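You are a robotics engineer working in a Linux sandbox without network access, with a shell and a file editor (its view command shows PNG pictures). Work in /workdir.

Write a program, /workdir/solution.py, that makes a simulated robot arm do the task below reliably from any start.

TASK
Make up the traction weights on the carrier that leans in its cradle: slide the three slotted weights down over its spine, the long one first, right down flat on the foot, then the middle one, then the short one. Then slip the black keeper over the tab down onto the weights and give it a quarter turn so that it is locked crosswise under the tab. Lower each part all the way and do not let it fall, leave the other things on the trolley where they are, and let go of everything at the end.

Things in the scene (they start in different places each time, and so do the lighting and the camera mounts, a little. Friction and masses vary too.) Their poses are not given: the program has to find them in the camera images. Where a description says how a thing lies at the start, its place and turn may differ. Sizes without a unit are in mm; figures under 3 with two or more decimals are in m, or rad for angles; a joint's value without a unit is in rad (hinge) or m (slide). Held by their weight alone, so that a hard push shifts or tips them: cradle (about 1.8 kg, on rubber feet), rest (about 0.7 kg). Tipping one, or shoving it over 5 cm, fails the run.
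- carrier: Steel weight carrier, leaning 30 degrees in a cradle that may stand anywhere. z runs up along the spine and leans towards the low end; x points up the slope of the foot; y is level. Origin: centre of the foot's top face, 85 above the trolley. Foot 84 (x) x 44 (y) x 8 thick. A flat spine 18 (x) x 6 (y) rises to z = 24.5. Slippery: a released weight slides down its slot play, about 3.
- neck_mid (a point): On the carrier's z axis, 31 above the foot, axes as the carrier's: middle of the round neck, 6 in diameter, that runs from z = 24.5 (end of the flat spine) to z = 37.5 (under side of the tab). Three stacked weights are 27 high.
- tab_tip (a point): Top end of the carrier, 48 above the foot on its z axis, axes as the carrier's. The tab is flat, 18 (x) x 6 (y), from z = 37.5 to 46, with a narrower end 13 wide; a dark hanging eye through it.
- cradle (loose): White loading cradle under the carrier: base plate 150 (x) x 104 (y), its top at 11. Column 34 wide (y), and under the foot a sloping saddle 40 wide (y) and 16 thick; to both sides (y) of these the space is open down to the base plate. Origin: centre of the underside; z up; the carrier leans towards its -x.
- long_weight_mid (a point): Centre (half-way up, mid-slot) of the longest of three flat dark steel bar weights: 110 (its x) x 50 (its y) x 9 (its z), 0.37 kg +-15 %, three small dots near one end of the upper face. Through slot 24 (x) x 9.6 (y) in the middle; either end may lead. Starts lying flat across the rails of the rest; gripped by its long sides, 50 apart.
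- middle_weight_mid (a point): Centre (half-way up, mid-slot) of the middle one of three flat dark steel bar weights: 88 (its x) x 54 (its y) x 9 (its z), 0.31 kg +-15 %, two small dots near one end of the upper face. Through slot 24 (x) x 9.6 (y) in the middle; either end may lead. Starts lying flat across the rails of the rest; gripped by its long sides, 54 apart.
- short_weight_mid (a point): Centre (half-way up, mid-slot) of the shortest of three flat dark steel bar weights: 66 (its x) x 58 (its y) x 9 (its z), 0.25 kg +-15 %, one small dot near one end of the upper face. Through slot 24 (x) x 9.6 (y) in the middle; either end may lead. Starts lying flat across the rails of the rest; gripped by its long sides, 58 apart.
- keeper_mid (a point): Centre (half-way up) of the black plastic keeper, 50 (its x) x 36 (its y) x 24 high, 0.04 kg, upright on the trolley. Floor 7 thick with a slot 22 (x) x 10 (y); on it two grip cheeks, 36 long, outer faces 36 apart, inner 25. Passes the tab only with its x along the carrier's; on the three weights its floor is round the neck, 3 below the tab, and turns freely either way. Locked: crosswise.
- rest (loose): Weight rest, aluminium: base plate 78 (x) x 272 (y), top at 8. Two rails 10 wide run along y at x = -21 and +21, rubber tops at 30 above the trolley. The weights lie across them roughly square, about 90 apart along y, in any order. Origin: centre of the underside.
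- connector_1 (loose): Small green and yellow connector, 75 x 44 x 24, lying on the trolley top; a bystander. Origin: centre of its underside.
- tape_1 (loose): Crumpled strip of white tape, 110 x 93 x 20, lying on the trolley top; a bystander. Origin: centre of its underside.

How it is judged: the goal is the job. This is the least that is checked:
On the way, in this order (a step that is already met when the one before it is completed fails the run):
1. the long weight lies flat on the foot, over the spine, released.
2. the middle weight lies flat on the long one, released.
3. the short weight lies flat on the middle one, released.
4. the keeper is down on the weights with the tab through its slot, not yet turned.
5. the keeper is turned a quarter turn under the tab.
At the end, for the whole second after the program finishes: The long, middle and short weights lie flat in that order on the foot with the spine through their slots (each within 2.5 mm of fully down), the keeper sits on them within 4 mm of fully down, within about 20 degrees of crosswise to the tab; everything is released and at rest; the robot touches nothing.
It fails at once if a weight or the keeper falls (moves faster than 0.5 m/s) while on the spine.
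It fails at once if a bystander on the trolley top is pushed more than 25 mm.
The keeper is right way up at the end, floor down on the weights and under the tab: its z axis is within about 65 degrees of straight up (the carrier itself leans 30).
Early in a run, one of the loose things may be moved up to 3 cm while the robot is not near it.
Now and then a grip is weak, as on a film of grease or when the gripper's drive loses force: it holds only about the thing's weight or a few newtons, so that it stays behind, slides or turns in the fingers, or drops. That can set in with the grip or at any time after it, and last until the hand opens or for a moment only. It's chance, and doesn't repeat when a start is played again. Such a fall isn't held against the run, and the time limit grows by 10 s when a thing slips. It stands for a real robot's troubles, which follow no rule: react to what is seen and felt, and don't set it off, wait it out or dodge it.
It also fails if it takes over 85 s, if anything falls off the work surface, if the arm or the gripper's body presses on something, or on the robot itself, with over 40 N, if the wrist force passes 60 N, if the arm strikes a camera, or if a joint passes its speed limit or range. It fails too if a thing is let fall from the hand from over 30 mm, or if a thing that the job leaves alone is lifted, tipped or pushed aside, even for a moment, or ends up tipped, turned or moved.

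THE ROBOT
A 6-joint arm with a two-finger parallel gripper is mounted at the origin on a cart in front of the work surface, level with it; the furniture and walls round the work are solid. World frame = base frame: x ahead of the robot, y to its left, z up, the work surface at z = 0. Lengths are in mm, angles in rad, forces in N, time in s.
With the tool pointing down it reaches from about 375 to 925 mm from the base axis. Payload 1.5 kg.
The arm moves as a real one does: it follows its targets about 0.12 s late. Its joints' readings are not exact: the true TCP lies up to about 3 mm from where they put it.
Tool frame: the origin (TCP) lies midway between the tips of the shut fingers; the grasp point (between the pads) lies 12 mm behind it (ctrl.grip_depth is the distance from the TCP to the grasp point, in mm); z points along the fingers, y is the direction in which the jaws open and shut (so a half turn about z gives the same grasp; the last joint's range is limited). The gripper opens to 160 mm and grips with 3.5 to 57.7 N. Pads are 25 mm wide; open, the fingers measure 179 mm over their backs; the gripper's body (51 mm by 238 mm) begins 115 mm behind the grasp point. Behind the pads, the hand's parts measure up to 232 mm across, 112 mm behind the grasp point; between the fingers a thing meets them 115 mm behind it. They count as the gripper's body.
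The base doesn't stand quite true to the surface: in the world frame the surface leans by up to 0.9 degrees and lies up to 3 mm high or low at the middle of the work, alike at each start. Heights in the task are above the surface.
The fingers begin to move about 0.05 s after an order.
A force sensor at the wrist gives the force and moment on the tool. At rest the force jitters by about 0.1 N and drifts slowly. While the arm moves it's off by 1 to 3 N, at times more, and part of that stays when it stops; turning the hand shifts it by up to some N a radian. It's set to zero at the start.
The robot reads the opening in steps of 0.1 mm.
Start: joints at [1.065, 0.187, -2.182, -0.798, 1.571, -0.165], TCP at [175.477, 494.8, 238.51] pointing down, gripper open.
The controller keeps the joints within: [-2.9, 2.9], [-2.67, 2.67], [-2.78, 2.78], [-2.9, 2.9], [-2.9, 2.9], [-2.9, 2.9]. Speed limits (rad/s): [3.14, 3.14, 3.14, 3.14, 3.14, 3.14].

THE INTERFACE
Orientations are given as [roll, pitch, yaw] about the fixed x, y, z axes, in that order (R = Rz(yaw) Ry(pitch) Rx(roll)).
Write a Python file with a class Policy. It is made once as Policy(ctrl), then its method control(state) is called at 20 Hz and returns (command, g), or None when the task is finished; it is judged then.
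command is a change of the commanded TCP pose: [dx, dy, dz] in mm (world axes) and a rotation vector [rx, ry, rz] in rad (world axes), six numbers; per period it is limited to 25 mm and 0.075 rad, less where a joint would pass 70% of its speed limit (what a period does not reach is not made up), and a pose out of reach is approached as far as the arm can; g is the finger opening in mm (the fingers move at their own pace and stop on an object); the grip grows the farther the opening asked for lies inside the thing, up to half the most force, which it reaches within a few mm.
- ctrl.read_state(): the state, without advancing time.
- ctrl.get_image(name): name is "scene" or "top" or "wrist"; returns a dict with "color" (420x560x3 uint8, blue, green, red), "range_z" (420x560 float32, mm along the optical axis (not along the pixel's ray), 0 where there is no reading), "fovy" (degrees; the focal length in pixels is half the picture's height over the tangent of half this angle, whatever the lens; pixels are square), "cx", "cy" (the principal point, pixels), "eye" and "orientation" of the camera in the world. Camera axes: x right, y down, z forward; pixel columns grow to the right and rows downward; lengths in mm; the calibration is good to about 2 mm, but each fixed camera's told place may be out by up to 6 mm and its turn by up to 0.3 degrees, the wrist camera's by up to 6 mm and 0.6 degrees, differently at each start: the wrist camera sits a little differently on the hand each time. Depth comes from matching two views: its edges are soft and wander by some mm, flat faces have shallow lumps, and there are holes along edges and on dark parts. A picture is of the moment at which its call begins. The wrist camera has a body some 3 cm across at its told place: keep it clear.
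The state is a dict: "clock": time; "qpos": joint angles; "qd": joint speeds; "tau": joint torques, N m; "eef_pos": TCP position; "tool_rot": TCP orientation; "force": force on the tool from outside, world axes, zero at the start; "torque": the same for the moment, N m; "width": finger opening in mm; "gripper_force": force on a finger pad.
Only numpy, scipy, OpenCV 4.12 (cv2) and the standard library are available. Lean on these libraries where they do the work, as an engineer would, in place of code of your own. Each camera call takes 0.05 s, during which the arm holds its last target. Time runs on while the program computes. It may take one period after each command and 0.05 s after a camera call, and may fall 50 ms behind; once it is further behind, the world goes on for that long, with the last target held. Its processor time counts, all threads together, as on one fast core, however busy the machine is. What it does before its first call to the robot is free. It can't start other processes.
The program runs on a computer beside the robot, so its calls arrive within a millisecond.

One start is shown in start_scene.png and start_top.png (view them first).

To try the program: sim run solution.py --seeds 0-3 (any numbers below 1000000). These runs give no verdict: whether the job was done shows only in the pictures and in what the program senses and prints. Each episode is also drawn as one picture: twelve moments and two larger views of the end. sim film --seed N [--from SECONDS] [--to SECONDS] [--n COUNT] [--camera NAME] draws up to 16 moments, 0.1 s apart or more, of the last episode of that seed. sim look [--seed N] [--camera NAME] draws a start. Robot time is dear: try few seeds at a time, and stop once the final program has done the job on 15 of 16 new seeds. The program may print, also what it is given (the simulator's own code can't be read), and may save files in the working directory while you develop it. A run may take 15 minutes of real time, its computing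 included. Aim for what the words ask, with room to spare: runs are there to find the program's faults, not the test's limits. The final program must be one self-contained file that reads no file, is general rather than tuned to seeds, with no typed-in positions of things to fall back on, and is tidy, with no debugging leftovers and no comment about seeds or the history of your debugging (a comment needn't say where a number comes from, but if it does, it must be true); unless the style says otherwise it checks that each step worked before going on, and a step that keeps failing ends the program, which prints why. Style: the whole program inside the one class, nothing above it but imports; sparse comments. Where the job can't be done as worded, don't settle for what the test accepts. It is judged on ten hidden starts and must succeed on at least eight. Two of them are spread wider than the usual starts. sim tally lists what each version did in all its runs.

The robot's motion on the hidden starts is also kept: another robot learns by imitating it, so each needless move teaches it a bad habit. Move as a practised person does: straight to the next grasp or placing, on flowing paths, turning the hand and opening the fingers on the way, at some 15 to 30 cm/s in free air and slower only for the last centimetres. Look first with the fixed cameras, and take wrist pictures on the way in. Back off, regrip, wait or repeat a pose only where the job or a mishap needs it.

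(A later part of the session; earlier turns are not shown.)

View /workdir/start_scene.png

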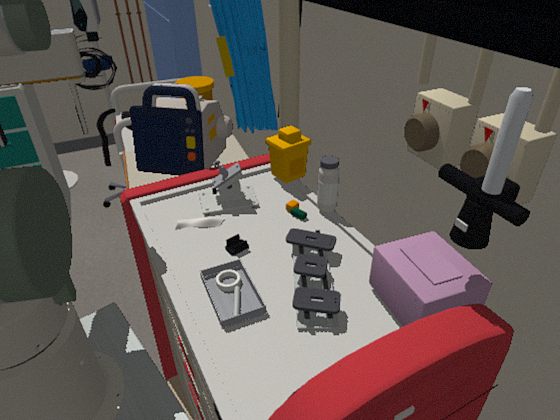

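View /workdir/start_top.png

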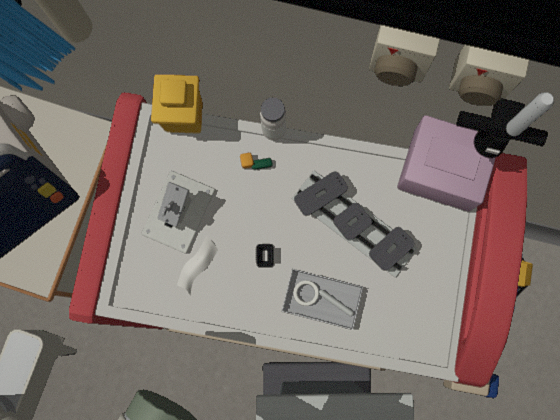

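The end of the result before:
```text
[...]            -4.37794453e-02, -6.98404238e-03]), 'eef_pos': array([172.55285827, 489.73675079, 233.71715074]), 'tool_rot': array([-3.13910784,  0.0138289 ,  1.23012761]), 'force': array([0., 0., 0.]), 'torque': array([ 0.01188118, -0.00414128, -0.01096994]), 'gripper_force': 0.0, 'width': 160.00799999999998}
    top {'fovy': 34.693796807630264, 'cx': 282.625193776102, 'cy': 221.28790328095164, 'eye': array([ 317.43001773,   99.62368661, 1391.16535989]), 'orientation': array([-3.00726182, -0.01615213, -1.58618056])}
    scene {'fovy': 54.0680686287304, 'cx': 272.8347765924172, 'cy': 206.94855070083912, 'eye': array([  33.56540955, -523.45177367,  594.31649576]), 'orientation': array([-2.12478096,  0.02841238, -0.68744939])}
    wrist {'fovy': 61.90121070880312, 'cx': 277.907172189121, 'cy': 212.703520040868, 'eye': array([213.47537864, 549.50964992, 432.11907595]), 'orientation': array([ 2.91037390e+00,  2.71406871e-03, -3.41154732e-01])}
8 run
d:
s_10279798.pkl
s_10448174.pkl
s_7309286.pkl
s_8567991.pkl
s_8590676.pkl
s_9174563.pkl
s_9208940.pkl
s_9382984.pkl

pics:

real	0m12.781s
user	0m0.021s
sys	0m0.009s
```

```bash
cd /workdir/d; i=0; for n in 10448174 9382984 8590676 8567991 9208940 9174563 7309286 10279798; do mv s_$n.pkl seed$i.pkl; i=$((i+1)); done; cd ..; cat > v.py <<'E'
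import pickle,cv2,numpy as np
D=[pickle.load(open(f'd/seed{i}.pkl','rb')) for i in range(8)]
for cam in('top','scene'):
    im=[d[cam]['color'] for d in D]+[D[0]['wrist']['color']]
    cv2.imwrite(f'd/all_{cam}.png',np.vstack([np.hstack(im[i*3:i*3+3]) for i in range(3)]))
E
python3 v.py
```

View /workdir/d/all_top.png

View /workdir/d/all_scene.png

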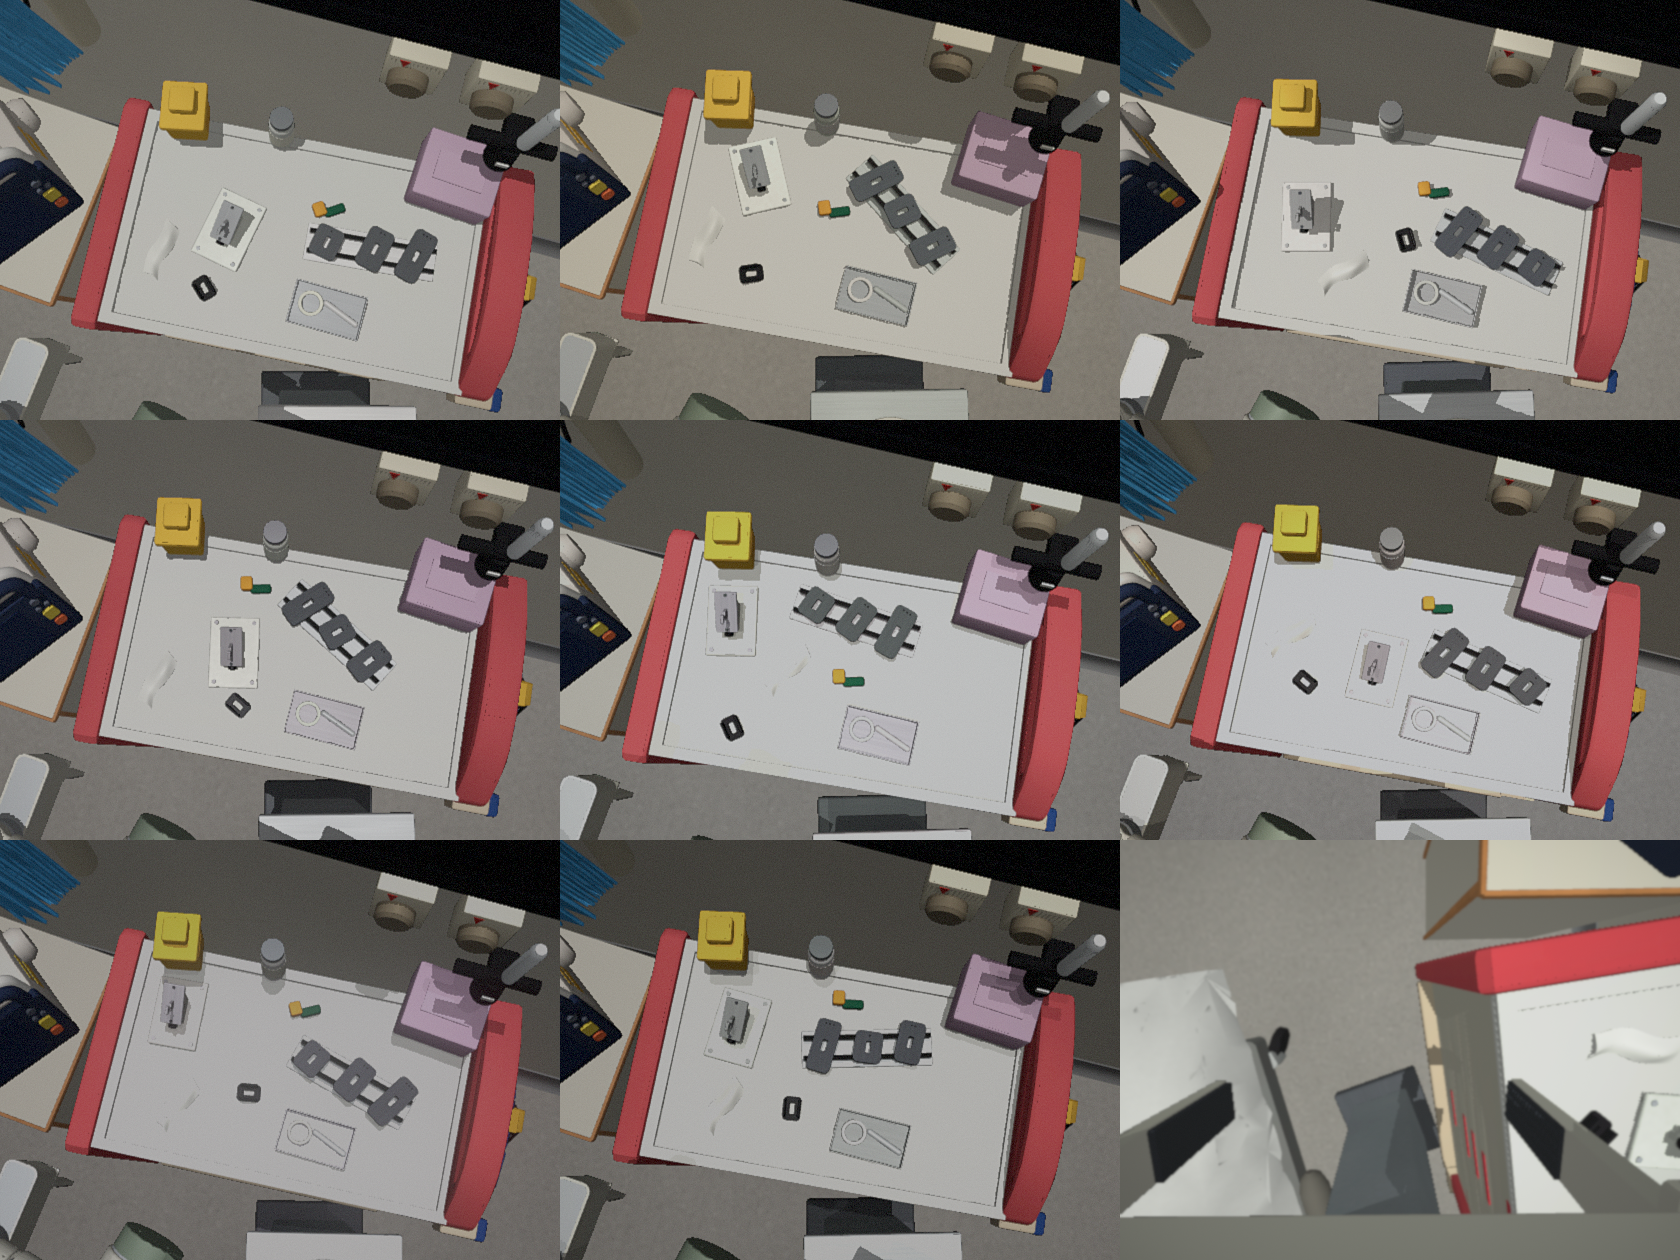

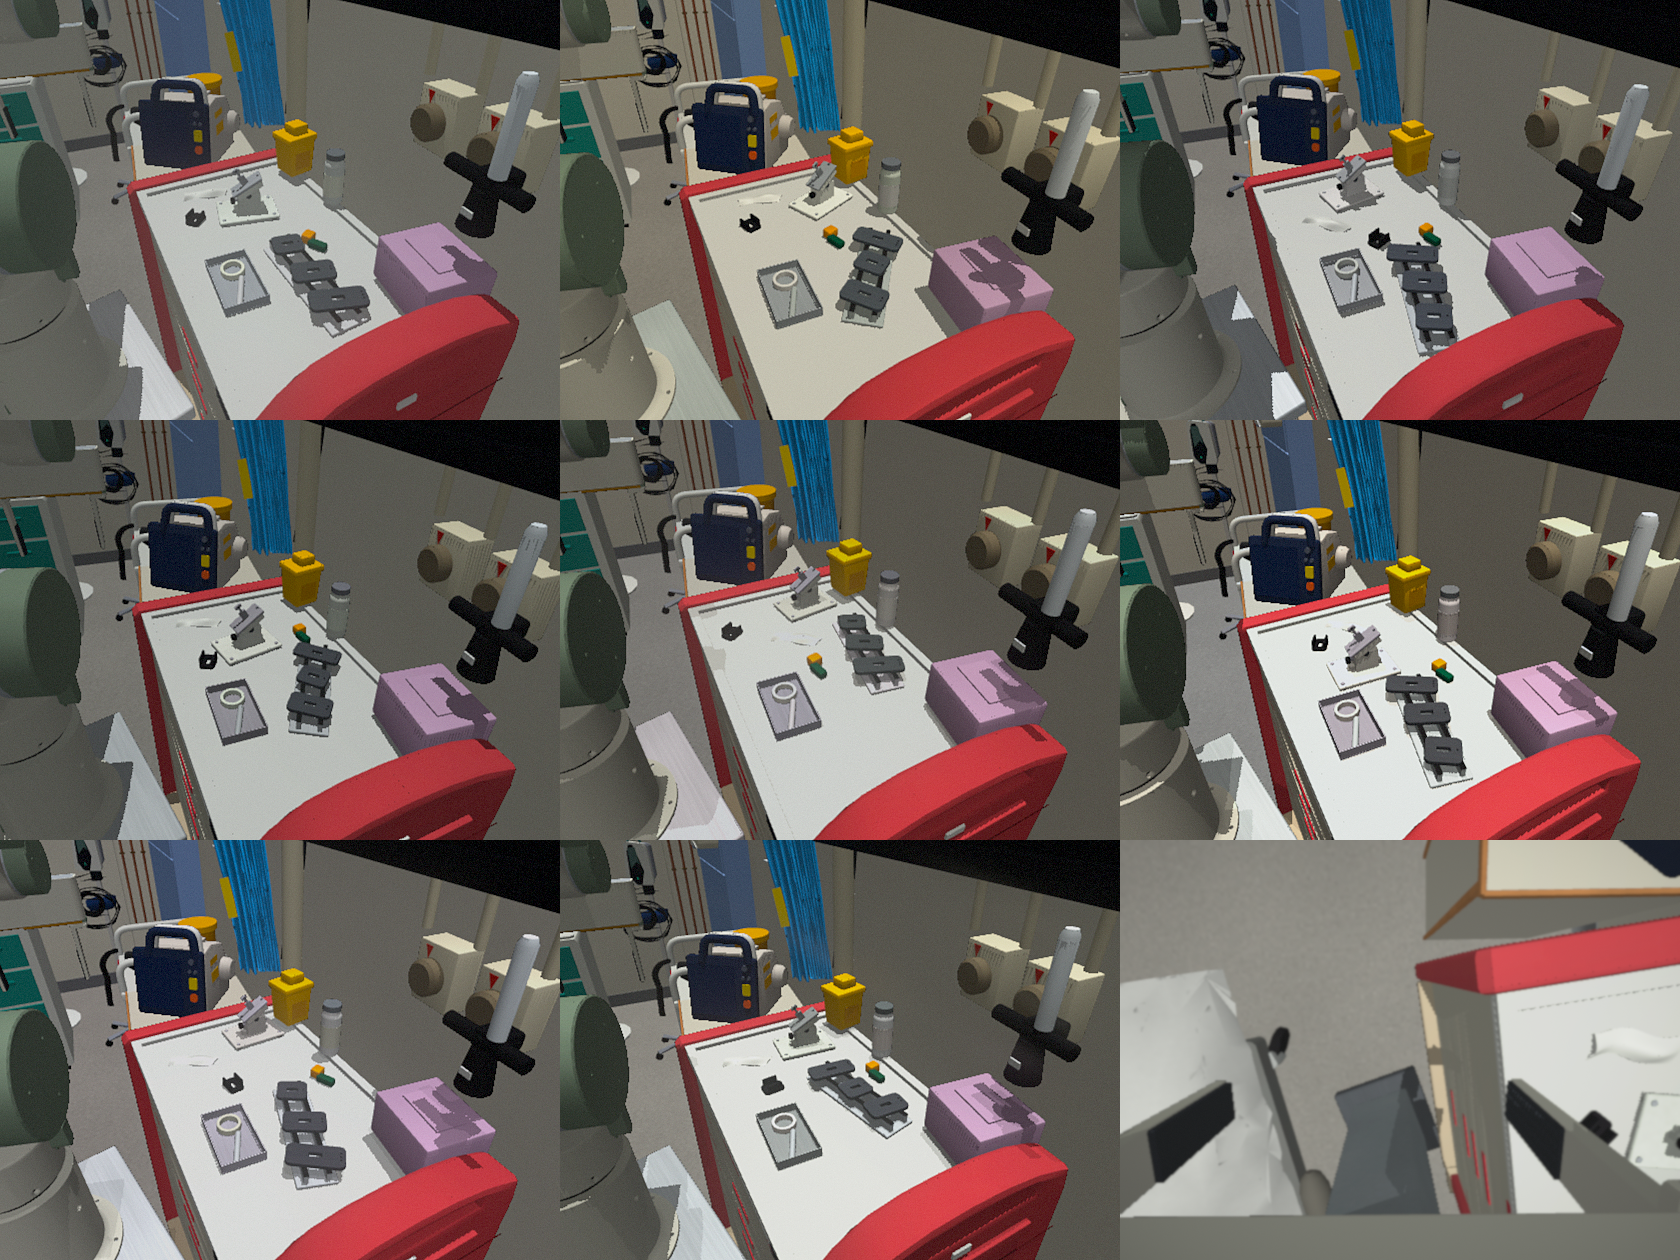

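```bash
cd /workdir; cat > lib.py <<'E'
import pickle,cv2,numpy as np
from scipy.spatial.transform import Rotation as Rot
def cam(im):
    f=210/np.tan(np.radians(im['fovy'])/2)
    return f,Rot.from_euler('xyz',im['orientation']).as_matrix(),np.array(im['eye'])
def cloud(im):
    f,R,e=cam(im); v,u=np.mgrid[:420,:560]; z=im['range_z']
    P=np.stack([(u-im['cx'])/f*z,(v-im['cy'])/f*z,z],-1)@R.T+e
    return P,z>0
def hmap(im,lo=-10,hi=130):
    P,ok=cloud(im)
    c=cv2.applyColorMap(np.clip((P[...,2]-lo)/(hi-lo)*255,0,255).astype(np.uint8),cv2.COLORMAP_TURBO); c[~ok]=0
    return c
def up(a,k,i=cv2.INTER_NEAREST): return cv2.resize(a,None,fx=k,fy=k,interpolation=i)
E
cat > v.py <<'E'
from lib import *
d=pickle.load(open('d/seed0.pkl','rb'))
a=np.hstack([up(d['top']['color'][130:370,110:470],2.5),up(hmap(d['top'])[130:370,110:470],2.5)])
b=np.hstack([up(d['scene']['color'][130:370,110:470],2.5),up(hmap(d['scene'])[130:370,110:470],2.5)])
cv2.imwrite('d/a.png',np.vstack([a,b]))
w=d['wrist']; z=w['range_z']
cv2.imwrite('d/b.png',np.hstack([w['color'],cv2.applyColorMap(np.clip(z/2,0,255).astype(np.uint8),cv2.COLORMAP_TURBO)]))
st=d['st'];R=Rot.from_euler('xyz',st['tool_rot']).as_matrix()
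f,Rc,e=cam(w);print(f,R.T@(e-st['eef_pos']),R.T@Rc)
P,ok=cloud(d['top']);P2,_=cloud(d['top2'])
print(P[300:340,200:280,2].std(),P[300:340,200:280,2].mean(),(P-P2)[300:340,200:280,2].std())
for n,(v,u) in dict(yel=(100,182),bot=(120,281),pink=(170,450),blk=(135,510),red=(280,500),redl=(200,110),tr=(300,150),tr2=(350,440),tr3=(150,320),wh=(120,545)).items(): print(n,P[v,u])
E
python3 v.py
```

View /workdir/d/a.png

View /workdir/d/b.png

```text
350.1821645623691 [  67.26156708   18.09716769 -199.39101958] [[-4.50385323e-04 -9.76463743e-01 -2.15681143e-01]
 [ 9.99999870e-01 -3.88666325e-04 -3.28571560e-04]
 [ 2.37010218e-04 -2.15681263e-01  9.76463792e-01]]
81.7210351686571 9.457805254435144 128.17572046603647
yel [739.23392131 303.70691586 162.82372508]
bot [704.19346717 114.19224256 148.23745766]
pink [ 614.50651706 -216.44005459  111.25125308]
blk [ 633.87306449 -275.93353479  290.58375593]
red [ 399.7604566  -303.88680197  112.1880573 ]
redl [569.81693418 470.72826292  25.40715316]
tr [363.84329547 384.15248485   8.48226488]
tr2 [ 264.03479962 -210.560107     -0.68788691]
tr3 [682.37463944  32.37544798   5.29792551]
wh [ 621.67128225 -287.49337223  414.94336616]
```

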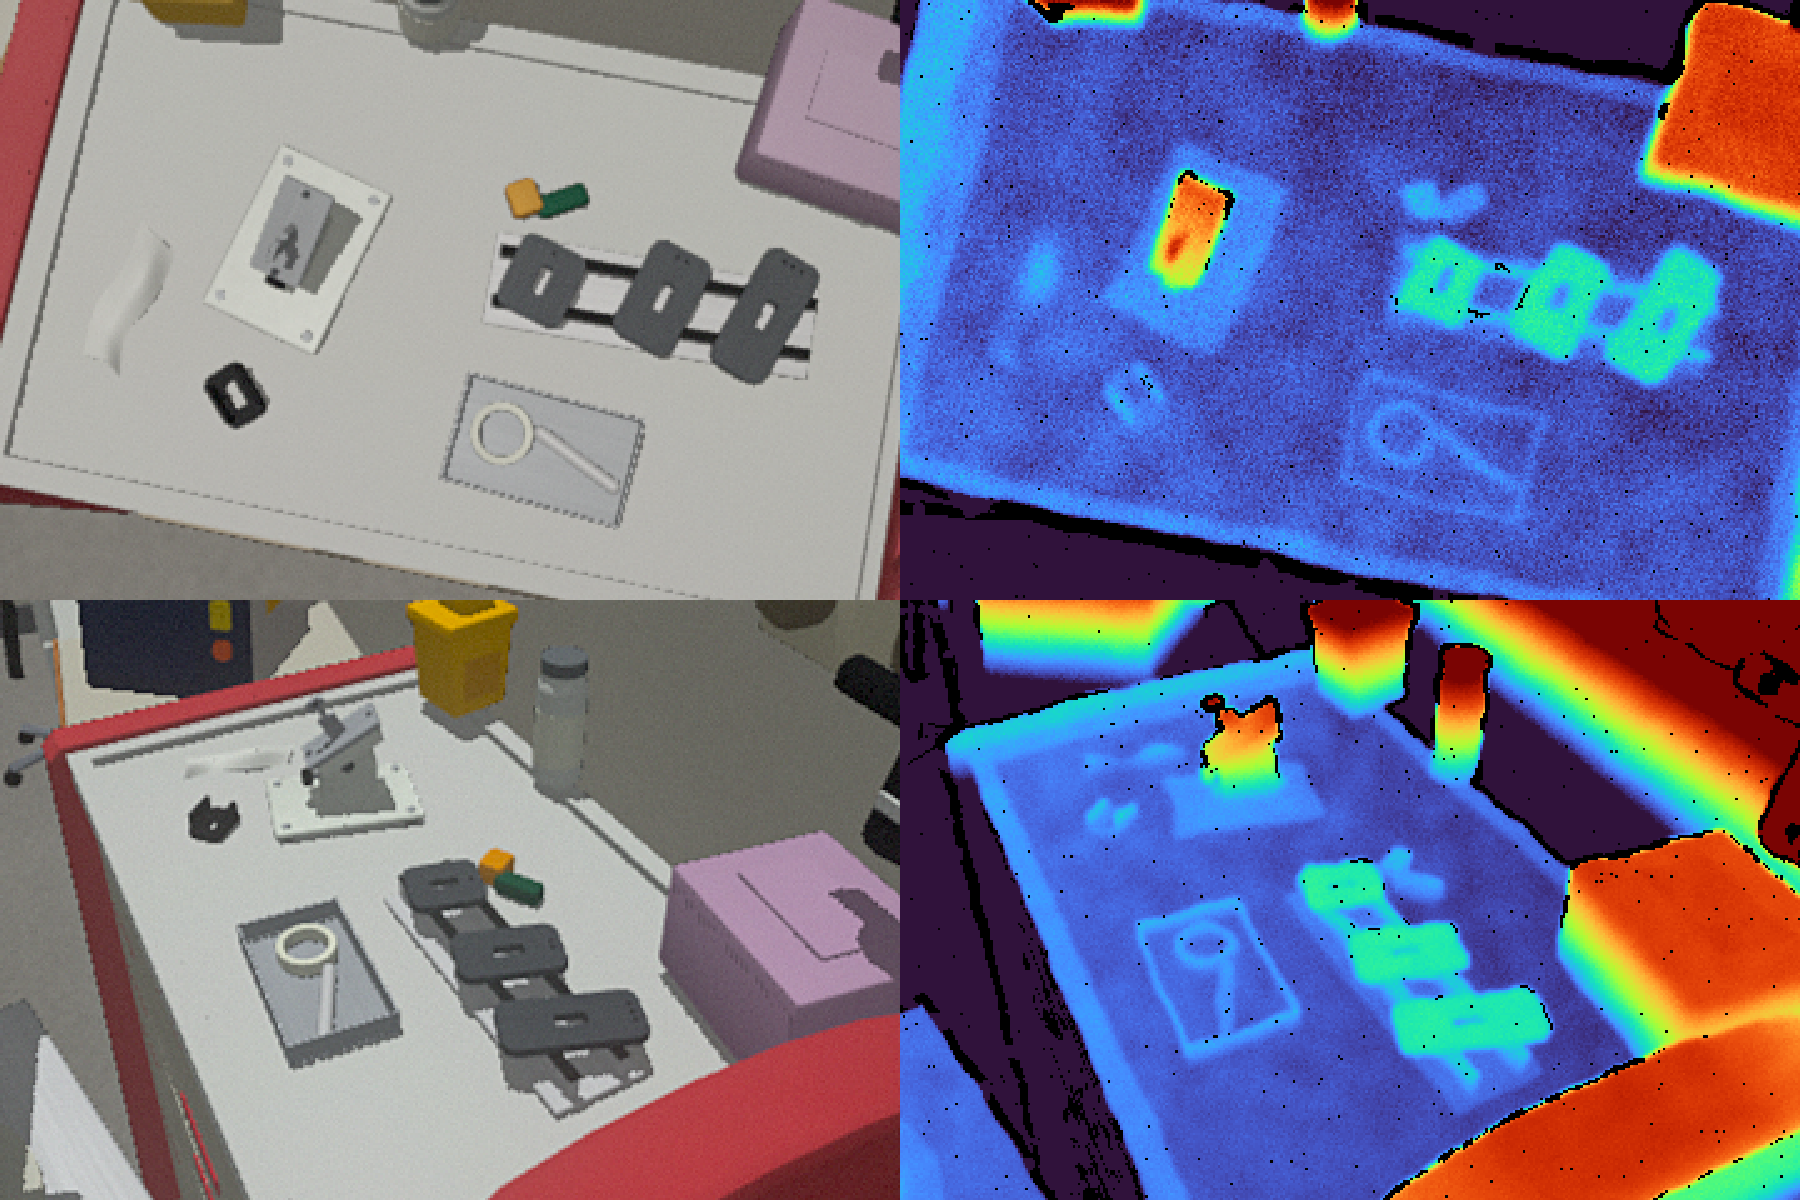

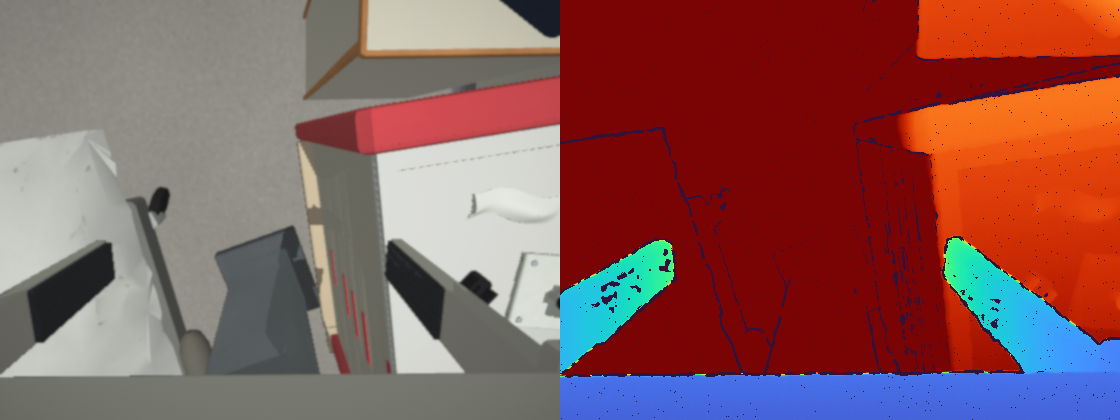

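```bash
cd /workdir; cat > coarse.py <<'E'
from lib import *
def table(P,ok):
    Q=P[::4,::4][ok[::4,::4]]
    Q=Q[(Q[:,0]>250)&(Q[:,0]<800)&(abs(Q[:,1]-100)<400)&(abs(Q[:,2])<25)]
    A=np.c_[Q[:,:2],np.ones(len(Q))]; k=np.ones(len(Q),bool)
    for t in(10,6,4,4):
        c=np.linalg.lstsq(A[k],Q[k,2],rcond=None)[0]; k=abs(A@c-Q[:,2])<t
    return c
def coarse(im,dbg=None):
    P,ok=cloud(im); c=table(P,ok)
    z=cv2.medianBlur(im['range_z'],5)
    P,ok=cloud({**im,'range_z':z})
    H=P[...,2]-P[...,:2]@c[:2]-c[2]
    f,R,e=cam(im)
    def onplane(px,h):
        r=np.c_[(px[:,0]-im['cx'])/f,(px[:,1]-im['cy'])/f,np.ones(len(px))]@R.T
        n=np.r_[-c[:2],1]; return e+r*((h+c[2]-e@n)/(r@n))[:,None]
    out={'c':c}
    n,lab,stt,_=cv2.connectedComponentsWithStats((ok&(H>50)&(H<140)).astype(np.uint8))
    for i in range(1,n):
        if not 400<stt[i,4]<2000: continue
        Q=P[lab==i]; (x,y),(a,b),t=cv2.minAreaRect(Q[:,:2].astype(np.float32))
        g=np.linalg.lstsq(np.c_[Q[:,:2],np.ones(len(Q))],Q[:,2],rcond=None)[0]
        if dbg: print(' blob',stt[i,4],np.round([x,y,a,b,t,np.median(H[lab==i]),np.hypot(*g[:2]),np.degrees(np.arctan2(g[1],g[0]))],2))
        if 65<max(a,b)<115 and 35<min(a,b)<65:
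            t=np.radians(t+(90 if b>a else 0))
            if np.cos(t)*g[0]+np.sin(t)*g[1]<0:t+=np.pi
            out['car']=np.array([x+4*np.cos(t),y+4*np.sin(t),c@[x,y,1]+85,t])
    V=im['color'].max(2); white=np.median(V[ok&(abs(H)<4)])
    dark=((V<.62*white)&(H>-10)&(H<60)).astype(np.uint8)
    m=cv2.morphologyEx(dark&(H>22),cv2.MORPH_CLOSE,np.ones((1,1)))
    cs,hi=cv2.findContours(m,cv2.RETR_CCOMP,cv2.CHAIN_APPROX_NONE)
    for k,h in zip(cs,hi[0]):
        if h[3]>=0 and cv2.contourArea(k)<110: cv2.drawContours(m,[k],0,1,-1)
    m=cv2.morphologyEx(m,cv2.MORPH_OPEN,cv2.getStructuringElement(cv2.MORPH_ELLIPSE,(15,15)))
    for k in cv2.findContours(m,cv2.RETR_EXTERNAL,cv2.CHAIN_APPROX_NONE)[0]:
        Q=onplane(k[:,0],39);(x,y),(a,b),t=cv2.minAreaRect(Q[:,:2].astype(np.float32))
        t=(t+(90 if b>a else 0)+90)%180-90;a,b=max(a,b),min(a,b)
        if dbg: print(' w',np.round([x,y,a,b,t],1))
        for j,(L,W) in enumerate([(110,50),(88,54),(66,58)]):
            if abs(a-L)<10 and abs(b-W)<10: out[j]=np.array([x,y,c@[x,y,1]+39,np.radians(t)])
    d2=((V<.5*white)&(H>-10)&(H<30)).astype(np.uint8)
    for k in cv2.findContours(d2,cv2.RETR_EXTERNAL,cv2.CHAIN_APPROX_NONE)[0]:
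        if not 250<cv2.contourArea(k)<900: continue
        Q=onplane(k[:,0],10);(x,y),(a,b),t=cv2.minAreaRect(Q[:,:2].astype(np.float32))
        t=(t+(90 if b>a else 0)+90)%180-90;a,b=max(a,b),min(a,b)
        if dbg: print(' k',np.round([x,y,a,b,t],1))
        if abs(a-50)<8 and abs(b-37)<8: out[3]=np.array([x,y,c@[x,y,1]+24,np.radians(t)])
    return out
if __name__=='__main__':
    np.set_printoptions(suppress=True,precision=3)
    for i in range(8):
        d=pickle.load(open(f'd/seed{i}.pkl','rb'));print(i)
        o=coarse(d['top'],1);print(o['c'],table(*cloud(d['scene'])),list(o))
E
python3 coarse.py
```

```text
0
 blob 1678 [751.59 315.71 128.31 109.9    1.42 127.88   0.18  42.53]
 blob 511 [ 754.93 -237.94  129.7    33.87   63.58   90.65    0.54  131.35]
 blob 879 [519.57 228.18  51.93  85.56  64.61  85.77   0.34 -28.87]
 w [ 453.1 -158.2  110.1   52.7  -31. ]
 w [466.2 -74.9  85.6  55.9 -27.5]
 w [480.9  21.8  63.7  57.5 -22.6]
 k [389.2 273.   48.8  37.1  33.1]
 k [526.  616.8 208.2  68.9 -38.2]
[-0.012  0.011  7.532] [-0.017  0.016  9.919] ['c', 'car', 0, 1, 2, 3]
1
 blob 728 [925.73 532.5   34.3   75.37  55.99  90.35   0.34 179.59]
 blob 473 [ 749.36 -225.06  129.08   37.14   63.14   93.18    0.81  143.01]
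 blob 1829 [743.16 322.27 108.66 115.72  85.94 125.57   0.24  13.23]
 blob 986 [601.65 270.06  90.05  50.27   9.64  84.29   0.38  20.69]
 w [435.2 -86.4  88.3  59.6 -64.5]
 w [508.6 -26.5  67.3  63.6 -62.7]
 w [571.3  22.9 107.4  54.7 -64. ]
 w [963.2 515.5  29.8  15.7  89.2]
 k [388.4 284.5  48.4  37.5 -82.1]
 k [ 352.7 -271.2  334.8   10.4  -11. ]
 k [525.2 615.7 173.4  52.6 -39.9]
 k [568.5  19.7 118.5 111.7  24.5]
[-0.009  0.016  0.154] [-0.009  0.015  1.283] ['c', 'car', 1, 2, 0, 3]
2
 blob 403 [ 770.35 -214.96  105.41   10.48   76.32   88.72    2.74  -11.27]
 blob 1630 [754.02 315.52 110.28 120.41  89.13 126.92   0.11  13.82]
 blob 1095 [697.15 615.76 204.48  36.79  36.06  84.93   1.02 130.78]
 blob 1592 [543.35 604.85  54.53 175.33  55.29  90.72   2.33  40.23]
 blob 892 [535.86 307.5   51.39  76.83  83.28  88.19   0.44   7.25]
 w [ 404.3 -170.7   69.1   58.1  -31.4]
 w [447.3 -95.6  89.2  59.6 -41.1]
 w [480.4 -14.  105.3  54.7 -44.9]
 k [ 430.  -131.1   91.4   71.1  -30.9]
 k [471.5  94.3  48.6  35.9  14. ]
 k [534.3 613.9 220.   82.1 -30.9]
[-0.012  0.014 12.227] [-0.011  0.015  3.978] ['c', 'car', 2, 1, 0, 3]
3
 blob 473 [ 761.39 -222.86  111.31   24.16   78.19   91.46    0.71  150.56]
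 blob 1691 [735.73 314.64 112.26 100.07  79.13 124.97   0.28  29.95]
 blob 844 [493.68 203.65  80.13  46.88   2.66  85.73   0.29 -19.79]
 w [460.3 -76.2  87.6  56.6 -52.4]
 w [522.  -12.9  66.4  58.1 -53.9]
 w [581.3  45.9 105.9  55.4 -58.8]
 k [374.9 194.5  48.2  35.8  48.5]
 k [ 357.3 -283.2  333.3    8.6  -10.8]
 k [551.7 604.8 253.2 125.2 -16.2]
 k [934.3 394.3 246.5  20.5  76.3]
[-0.012  0.008  9.216] [-0.01   0.01   5.308] ['c', 'car', 1, 2, 0, 3]
4
 blob 1927 [846.29 607.51  62.21 130.72  53.04  91.2    1.34  39.3 ]
 blob 495 [ 749.3  -201.61  158.89   36.66   80.54   89.05    0.4   153.58]
 blob 1752 [738.45 310.56 104.31 107.25  85.03 125.18   0.19  22.09]
 blob 960 [590.99 323.37  84.54  51.65   2.41  82.59   0.27  -2.91]
 w [543.9 -19.3 110.   52.2 -33.6]
 w [571.1  60.   85.6  55.9 -36.8]
 w [605.  141.8  66.   60.1 -32.8]
 k [360.7 320.4  47.6  37.8  24.9]
 k [520.6 609.  171.   26.8 -51.2]
[-0.009  0.013  0.286] [-0.011  0.01   6.915] ['c', 'car', 0, 1, 2, 3]
5
 blob 477 [ 765.56 -211.5   117.08   20.95   77.58   87.52    0.41    5.56]
 blob 1678 [744.53 314.76 111.89 110.25  85.54 128.58   0.19  20.05]
 blob 795 [471.96 152.4   44.87  82.29  76.78  84.1    0.28  -3.18]
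 w [ 416.1 -159.5   65.1   59.8  -44.2]
 w [456.3 -73.9  87.3  57.4 -34.8]
 w [489.8   9.6 109.6  53.9 -44.3]
 k [437.  304.5  48.7  35.1  47.7]
 k [ 343.2 -276.3  312.3   10.9  -11.2]
 k [595.7 594.7 219.7 103.8  -2.3]
[-0.014  0.012  0.384] [-0.012  0.009  2.698] ['c', 'car', 2, 1, 0, 3]
6
 blob 1624 [731.63 314.25 112.8   94.52  88.24 125.93   0.23  10.78]
 blob 533 [ 760.17 -225.15  114.58   34.65   63.38   93.67    0.98   -4.3 ]
 blob 851 [614.3  321.13  49.82  89.27  80.96  83.77   0.26 -14.34]
 w [ 422.3 -137.2  108.3   53.   -46.3]
 w [465.4 -58.   85.7  56.8 -38.2]
 w [506.9  29.1  67.5  59.4 -35.3]
 k [436.9 159.9  46.9  36.3  86.2]
 k [553.4 605.1 229.5 115.5 -17.7]
[-0.009  0.012  4.829] [-0.011  0.012  7.523] ['c', 'car', 0, 1, 2, 3]
7
 blob 829 [929.73 539.25  49.34  80.03  30.19  91.85   0.29 137.84]
 blob 1755 [852.43 604.77  55.75 126.91  48.86  88.34   1.71  43.39]
 blob 563 [ 771.05 -216.72  116.55   21.25   78.16   89.12    3.56  -10.2 ]
 blob 1670 [735.66 316.49 105.21  95.08  88.03 126.75   0.21  17.43]
 blob 1667 [634.21 596.66 240.78  84.56   0.57  77.25   0.41 -84.53]
 blob 979 [585.89 291.73  54.6   85.22  80.21  86.31   0.24 -15.67]
 w [530.4  23.9  63.9  58.7  -5.7]
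 w [537.3 -61.2  88.3  58.3 -14.8]
 w [532.9 113.9 108.3  52.7 -17.3]
 k [408.7 181.1  47.7  36.3  -7.1]
 k [ 361.5 -279.1  337.7   11.   -10.8]
 k [592.2 593.8 224.8 110.2  -3. ]
[-0.004  0.014 -0.16 ] [-0.012  0.015  3.1  ] ['c', 'car', 2, 1, 0, 3]
```

```bash
cd /workdir; cat > ex1.py <<'E'
import sys; sys.path.insert(0,'/workdir')
import numpy as np,pickle,cv2
from scipy.spatial.transform import Rotation as Rot
E
sed -n '/^def cam/,/^def hmap/p' lib.py | head -n -1 >> ex1.py; sed -n '/^def table/,/^if __name/p' coarse.py | head -n -1 >> ex1.py; cat >> ex1.py <<'E'
def down(yaw,tilt=0): return Rot.from_euler('z',yaw)*Rot.from_euler('y',-tilt)*Rot.from_euler('x',np.pi)
class Policy:
    def __init__(s,c):
        s.c=c;s.gen=s.main();s.g=160;s.log=[];s.ims=[]
    def control(s,st):
        s.st=st
        if not hasattr(s,'p'): s.p=st['eef_pos'].copy();s.R=Rot.from_euler('xyz',st['tool_rot'])
        p,R=s.p.copy(),s.R
        try: next(s.gen)
        except StopIteration:
            pickle.dump((s.log,s.ims),open('/workdir/d/ex1.pkl','wb'));return None
        s.log.append((st,s.p.copy(),s.R.as_rotvec(),s.g))
        return np.r_[s.p-p,(s.R*R.inv()).as_rotvec()],s.g
    def snap(s,n):
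        st=s.c.read_state();im=s.c.get_image('wrist');s.ims.append((n,st,im))
    def go(s,p,R,T,w=10,snap=None):
        p0,R0=s.p.copy(),s.R;rv=(R*R0.inv()).as_rotvec();n=int(T*20)
        for i in range(1,n+1):
            u=i/n;u=u**3*(10-15*u+6*u*u);s.p=p0+(p-p0)*u;s.R=Rot.from_rotvec(rv*u)*R0
            if snap and i==int(n*.6): s.snap(snap+'_mv')
            yield
        for i in range(w): yield
        if snap: s.snap(snap)
        print(snap,np.round(s.st['eef_pos']-s.p,2),np.round((Rot.from_euler('xyz',s.st['tool_rot'])*s.R.inv()).as_rotvec(),4),np.round(s.st['qpos'],2),np.round(s.st['force'],2),s.st['width'],s.st['gripper_force'])
    def main(s):
        o=coarse(s.c.get_image('top'));s.snap('start')
        c=o['car'];R=down(c[3],np.pi/6);z=-R.as_matrix()[:,2]
        s.g=80
        yield from s.go(c[:3]+z*160,R,2.5,snap='c160')
        yield from s.go(c[:3]+z*75,R,1,snap='c75')
        s.g=0
        yield from s.go(c[:3]+z*75+[0,-70,20],R,1,snap='c75s')
        s.g=60
        k=o[3]
        yield from s.go(k[:3]+[0,0,140],down(k[3]),1.5,w=0)
        yield from s.go(k[:3]+[0,0,40],down(k[3]),1,snap='k40')
        yield from s.go(k[:3]+[0,0,170],down(k[3]),1,w=0)
        k=o[0];s.g=70
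        yield from s.go(k[:3]+[0,0,150],down(k[3]),2.5,snap='w150')
        yield from s.go(k[:3]+[0,0,40],down(k[3]),1,snap='w40')
E
sim run ex1.py --seeds 0; cat > v.py <<'E'
from lib import *
log,ims=pickle.load(open('d/ex1.pkl','rb'))
im=[i[2]['color'] for i in ims]; print([i[0] for i in ims])
im=im[1:13]
cv2.imwrite('d/a.png',np.vstack([np.hstack(im[i*4:i*4+4]) for i in range(3)]))
np.set_printoptions(suppress=True,precision=4)
for n,st,w in ims:
    R=Rot.from_euler('xyz',st['tool_rot']).as_matrix()
    f,Rc,e=cam(w);print(n,R.T@(e-st['eef_pos']),Rot.from_matrix(R.T@Rc).as_euler('xyz'))
E
python3 v.py
```

View /workdir/d/a.png

```text
seed 0: ran (16.5 s)
  peaks (forces smoothed over 0.04 s; joint_speed as a share of its limit): {'wrist_N': 3.54, 'joint_speed': 0.4}
  printed:
    c160 [2.86 5.14 4.82] [-0.0077 -0.0116 -0.0012] [ 0.6   0.39 -2.46 -1.57  1.11  0.97] [ 0.95 -1.51  0.08] 80.00399999999999 0.0
    c75 [3.29 5.23 5.23] [-0.0073 -0.0126 -0.0014] [ 0.52  0.69 -2.43 -1.88  1.14  0.89] [ 0.67 -1.79  0.7 ] 80.00399999999999 0.0
    c75s [2.93 5.23 4.81] [-0.0077 -0.0116 -0.001 ] [ 0.38  0.66 -2.55 -2.02  1.18  0.75] [ 0.93 -1.29  0.51] 0.45199999999999996 0.0
    None [2.33 2.65 4.68] [ 0.0038 -0.0167 -0.0088] [ 0.43  0.27 -2.41 -1.12  1.57 -0.13] [ 0.55  0.2  -0.  ] 60.003 0.0
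    k40 [3.21 5.14 5.13] [ 0.0057 -0.0137 -0.0001] [ 0.44  0.62 -2.47 -1.54  1.57 -0.14] [ 0.55 -0.36 -0.09] 60.003 0.0
    None [2.32 4.8  4.56] [ 0.0078 -0.0182  0.    ] [ 0.44  0.18 -2.37 -1.    1.57 -0.14] [ 0.51 -0.39  1.24] 60.003 0.0
    w150 [2.92 5.2  4.8 ] [-0.0092 -0.0106  0.0001] [-0.5   0.21 -2.38 -1.03  1.57  0.04] [ 0.64 -1.47 -0.05] 69.94699999999999 0.0
    w40 [3.13 4.69 5.15] [-0.0098 -0.0112 -0.0005] [-0.5   0.59 -2.46 -1.5   1.57  0.04] [ 0.51 -1.65 -0.07] 69.94699999999999 0.0
seed 0 drawn, picture: /workdir/pics/film_9_0.png
1 run
['start', 'c160_mv', 'c160', 'c75_mv', 'c75', 'c75s_mv', 'c75s', 'k40_mv', 'k40', 'w150_mv', 'w150', 'w40_mv', 'w40']
start [  67.2802   18.1085 -199.4465] [-0.2173 -0.0002  1.5713]
c160_mv [  67.2809   18.109  -199.4469] [-0.2173 -0.0002  1.5713]
c160 [  67.2801   18.108  -199.4456] [-0.2173 -0.0002  1.5713]
c75_mv [  67.28     18.11   -199.4459] [-0.2173 -0.0002  1.5713]
c75 [  67.2798   18.1083 -199.446 ] [-0.2173 -0.0002  1.5713]
c75s_mv [  67.2789   18.1082 -199.4438] [-0.2173 -0.0002  1.5713]
c75s [  67.2813   18.1099 -199.4448] [-0.2173 -0.0002  1.5713]
k40_mv [  67.2803   18.1096 -199.446 ] [-0.2173 -0.0002  1.5713]
k40 [  67.2799   18.1079 -199.445 ] [-0.2173 -0.0002  1.5713]
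w150_mv [  67.2801   18.1068 -199.4467] [-0.2173 -0.0002  1.5713]
w150 [  67.2817   18.1097 -199.4493] [-0.2173 -0.0002  1.5713]
w40_mv [  67.28     18.1083 -199.4431] [-0.2173 -0.0002  1.5713]
w40 [  67.2802   18.1078 -199.4473] [-0.2173 -0.0002  1.5713]
```

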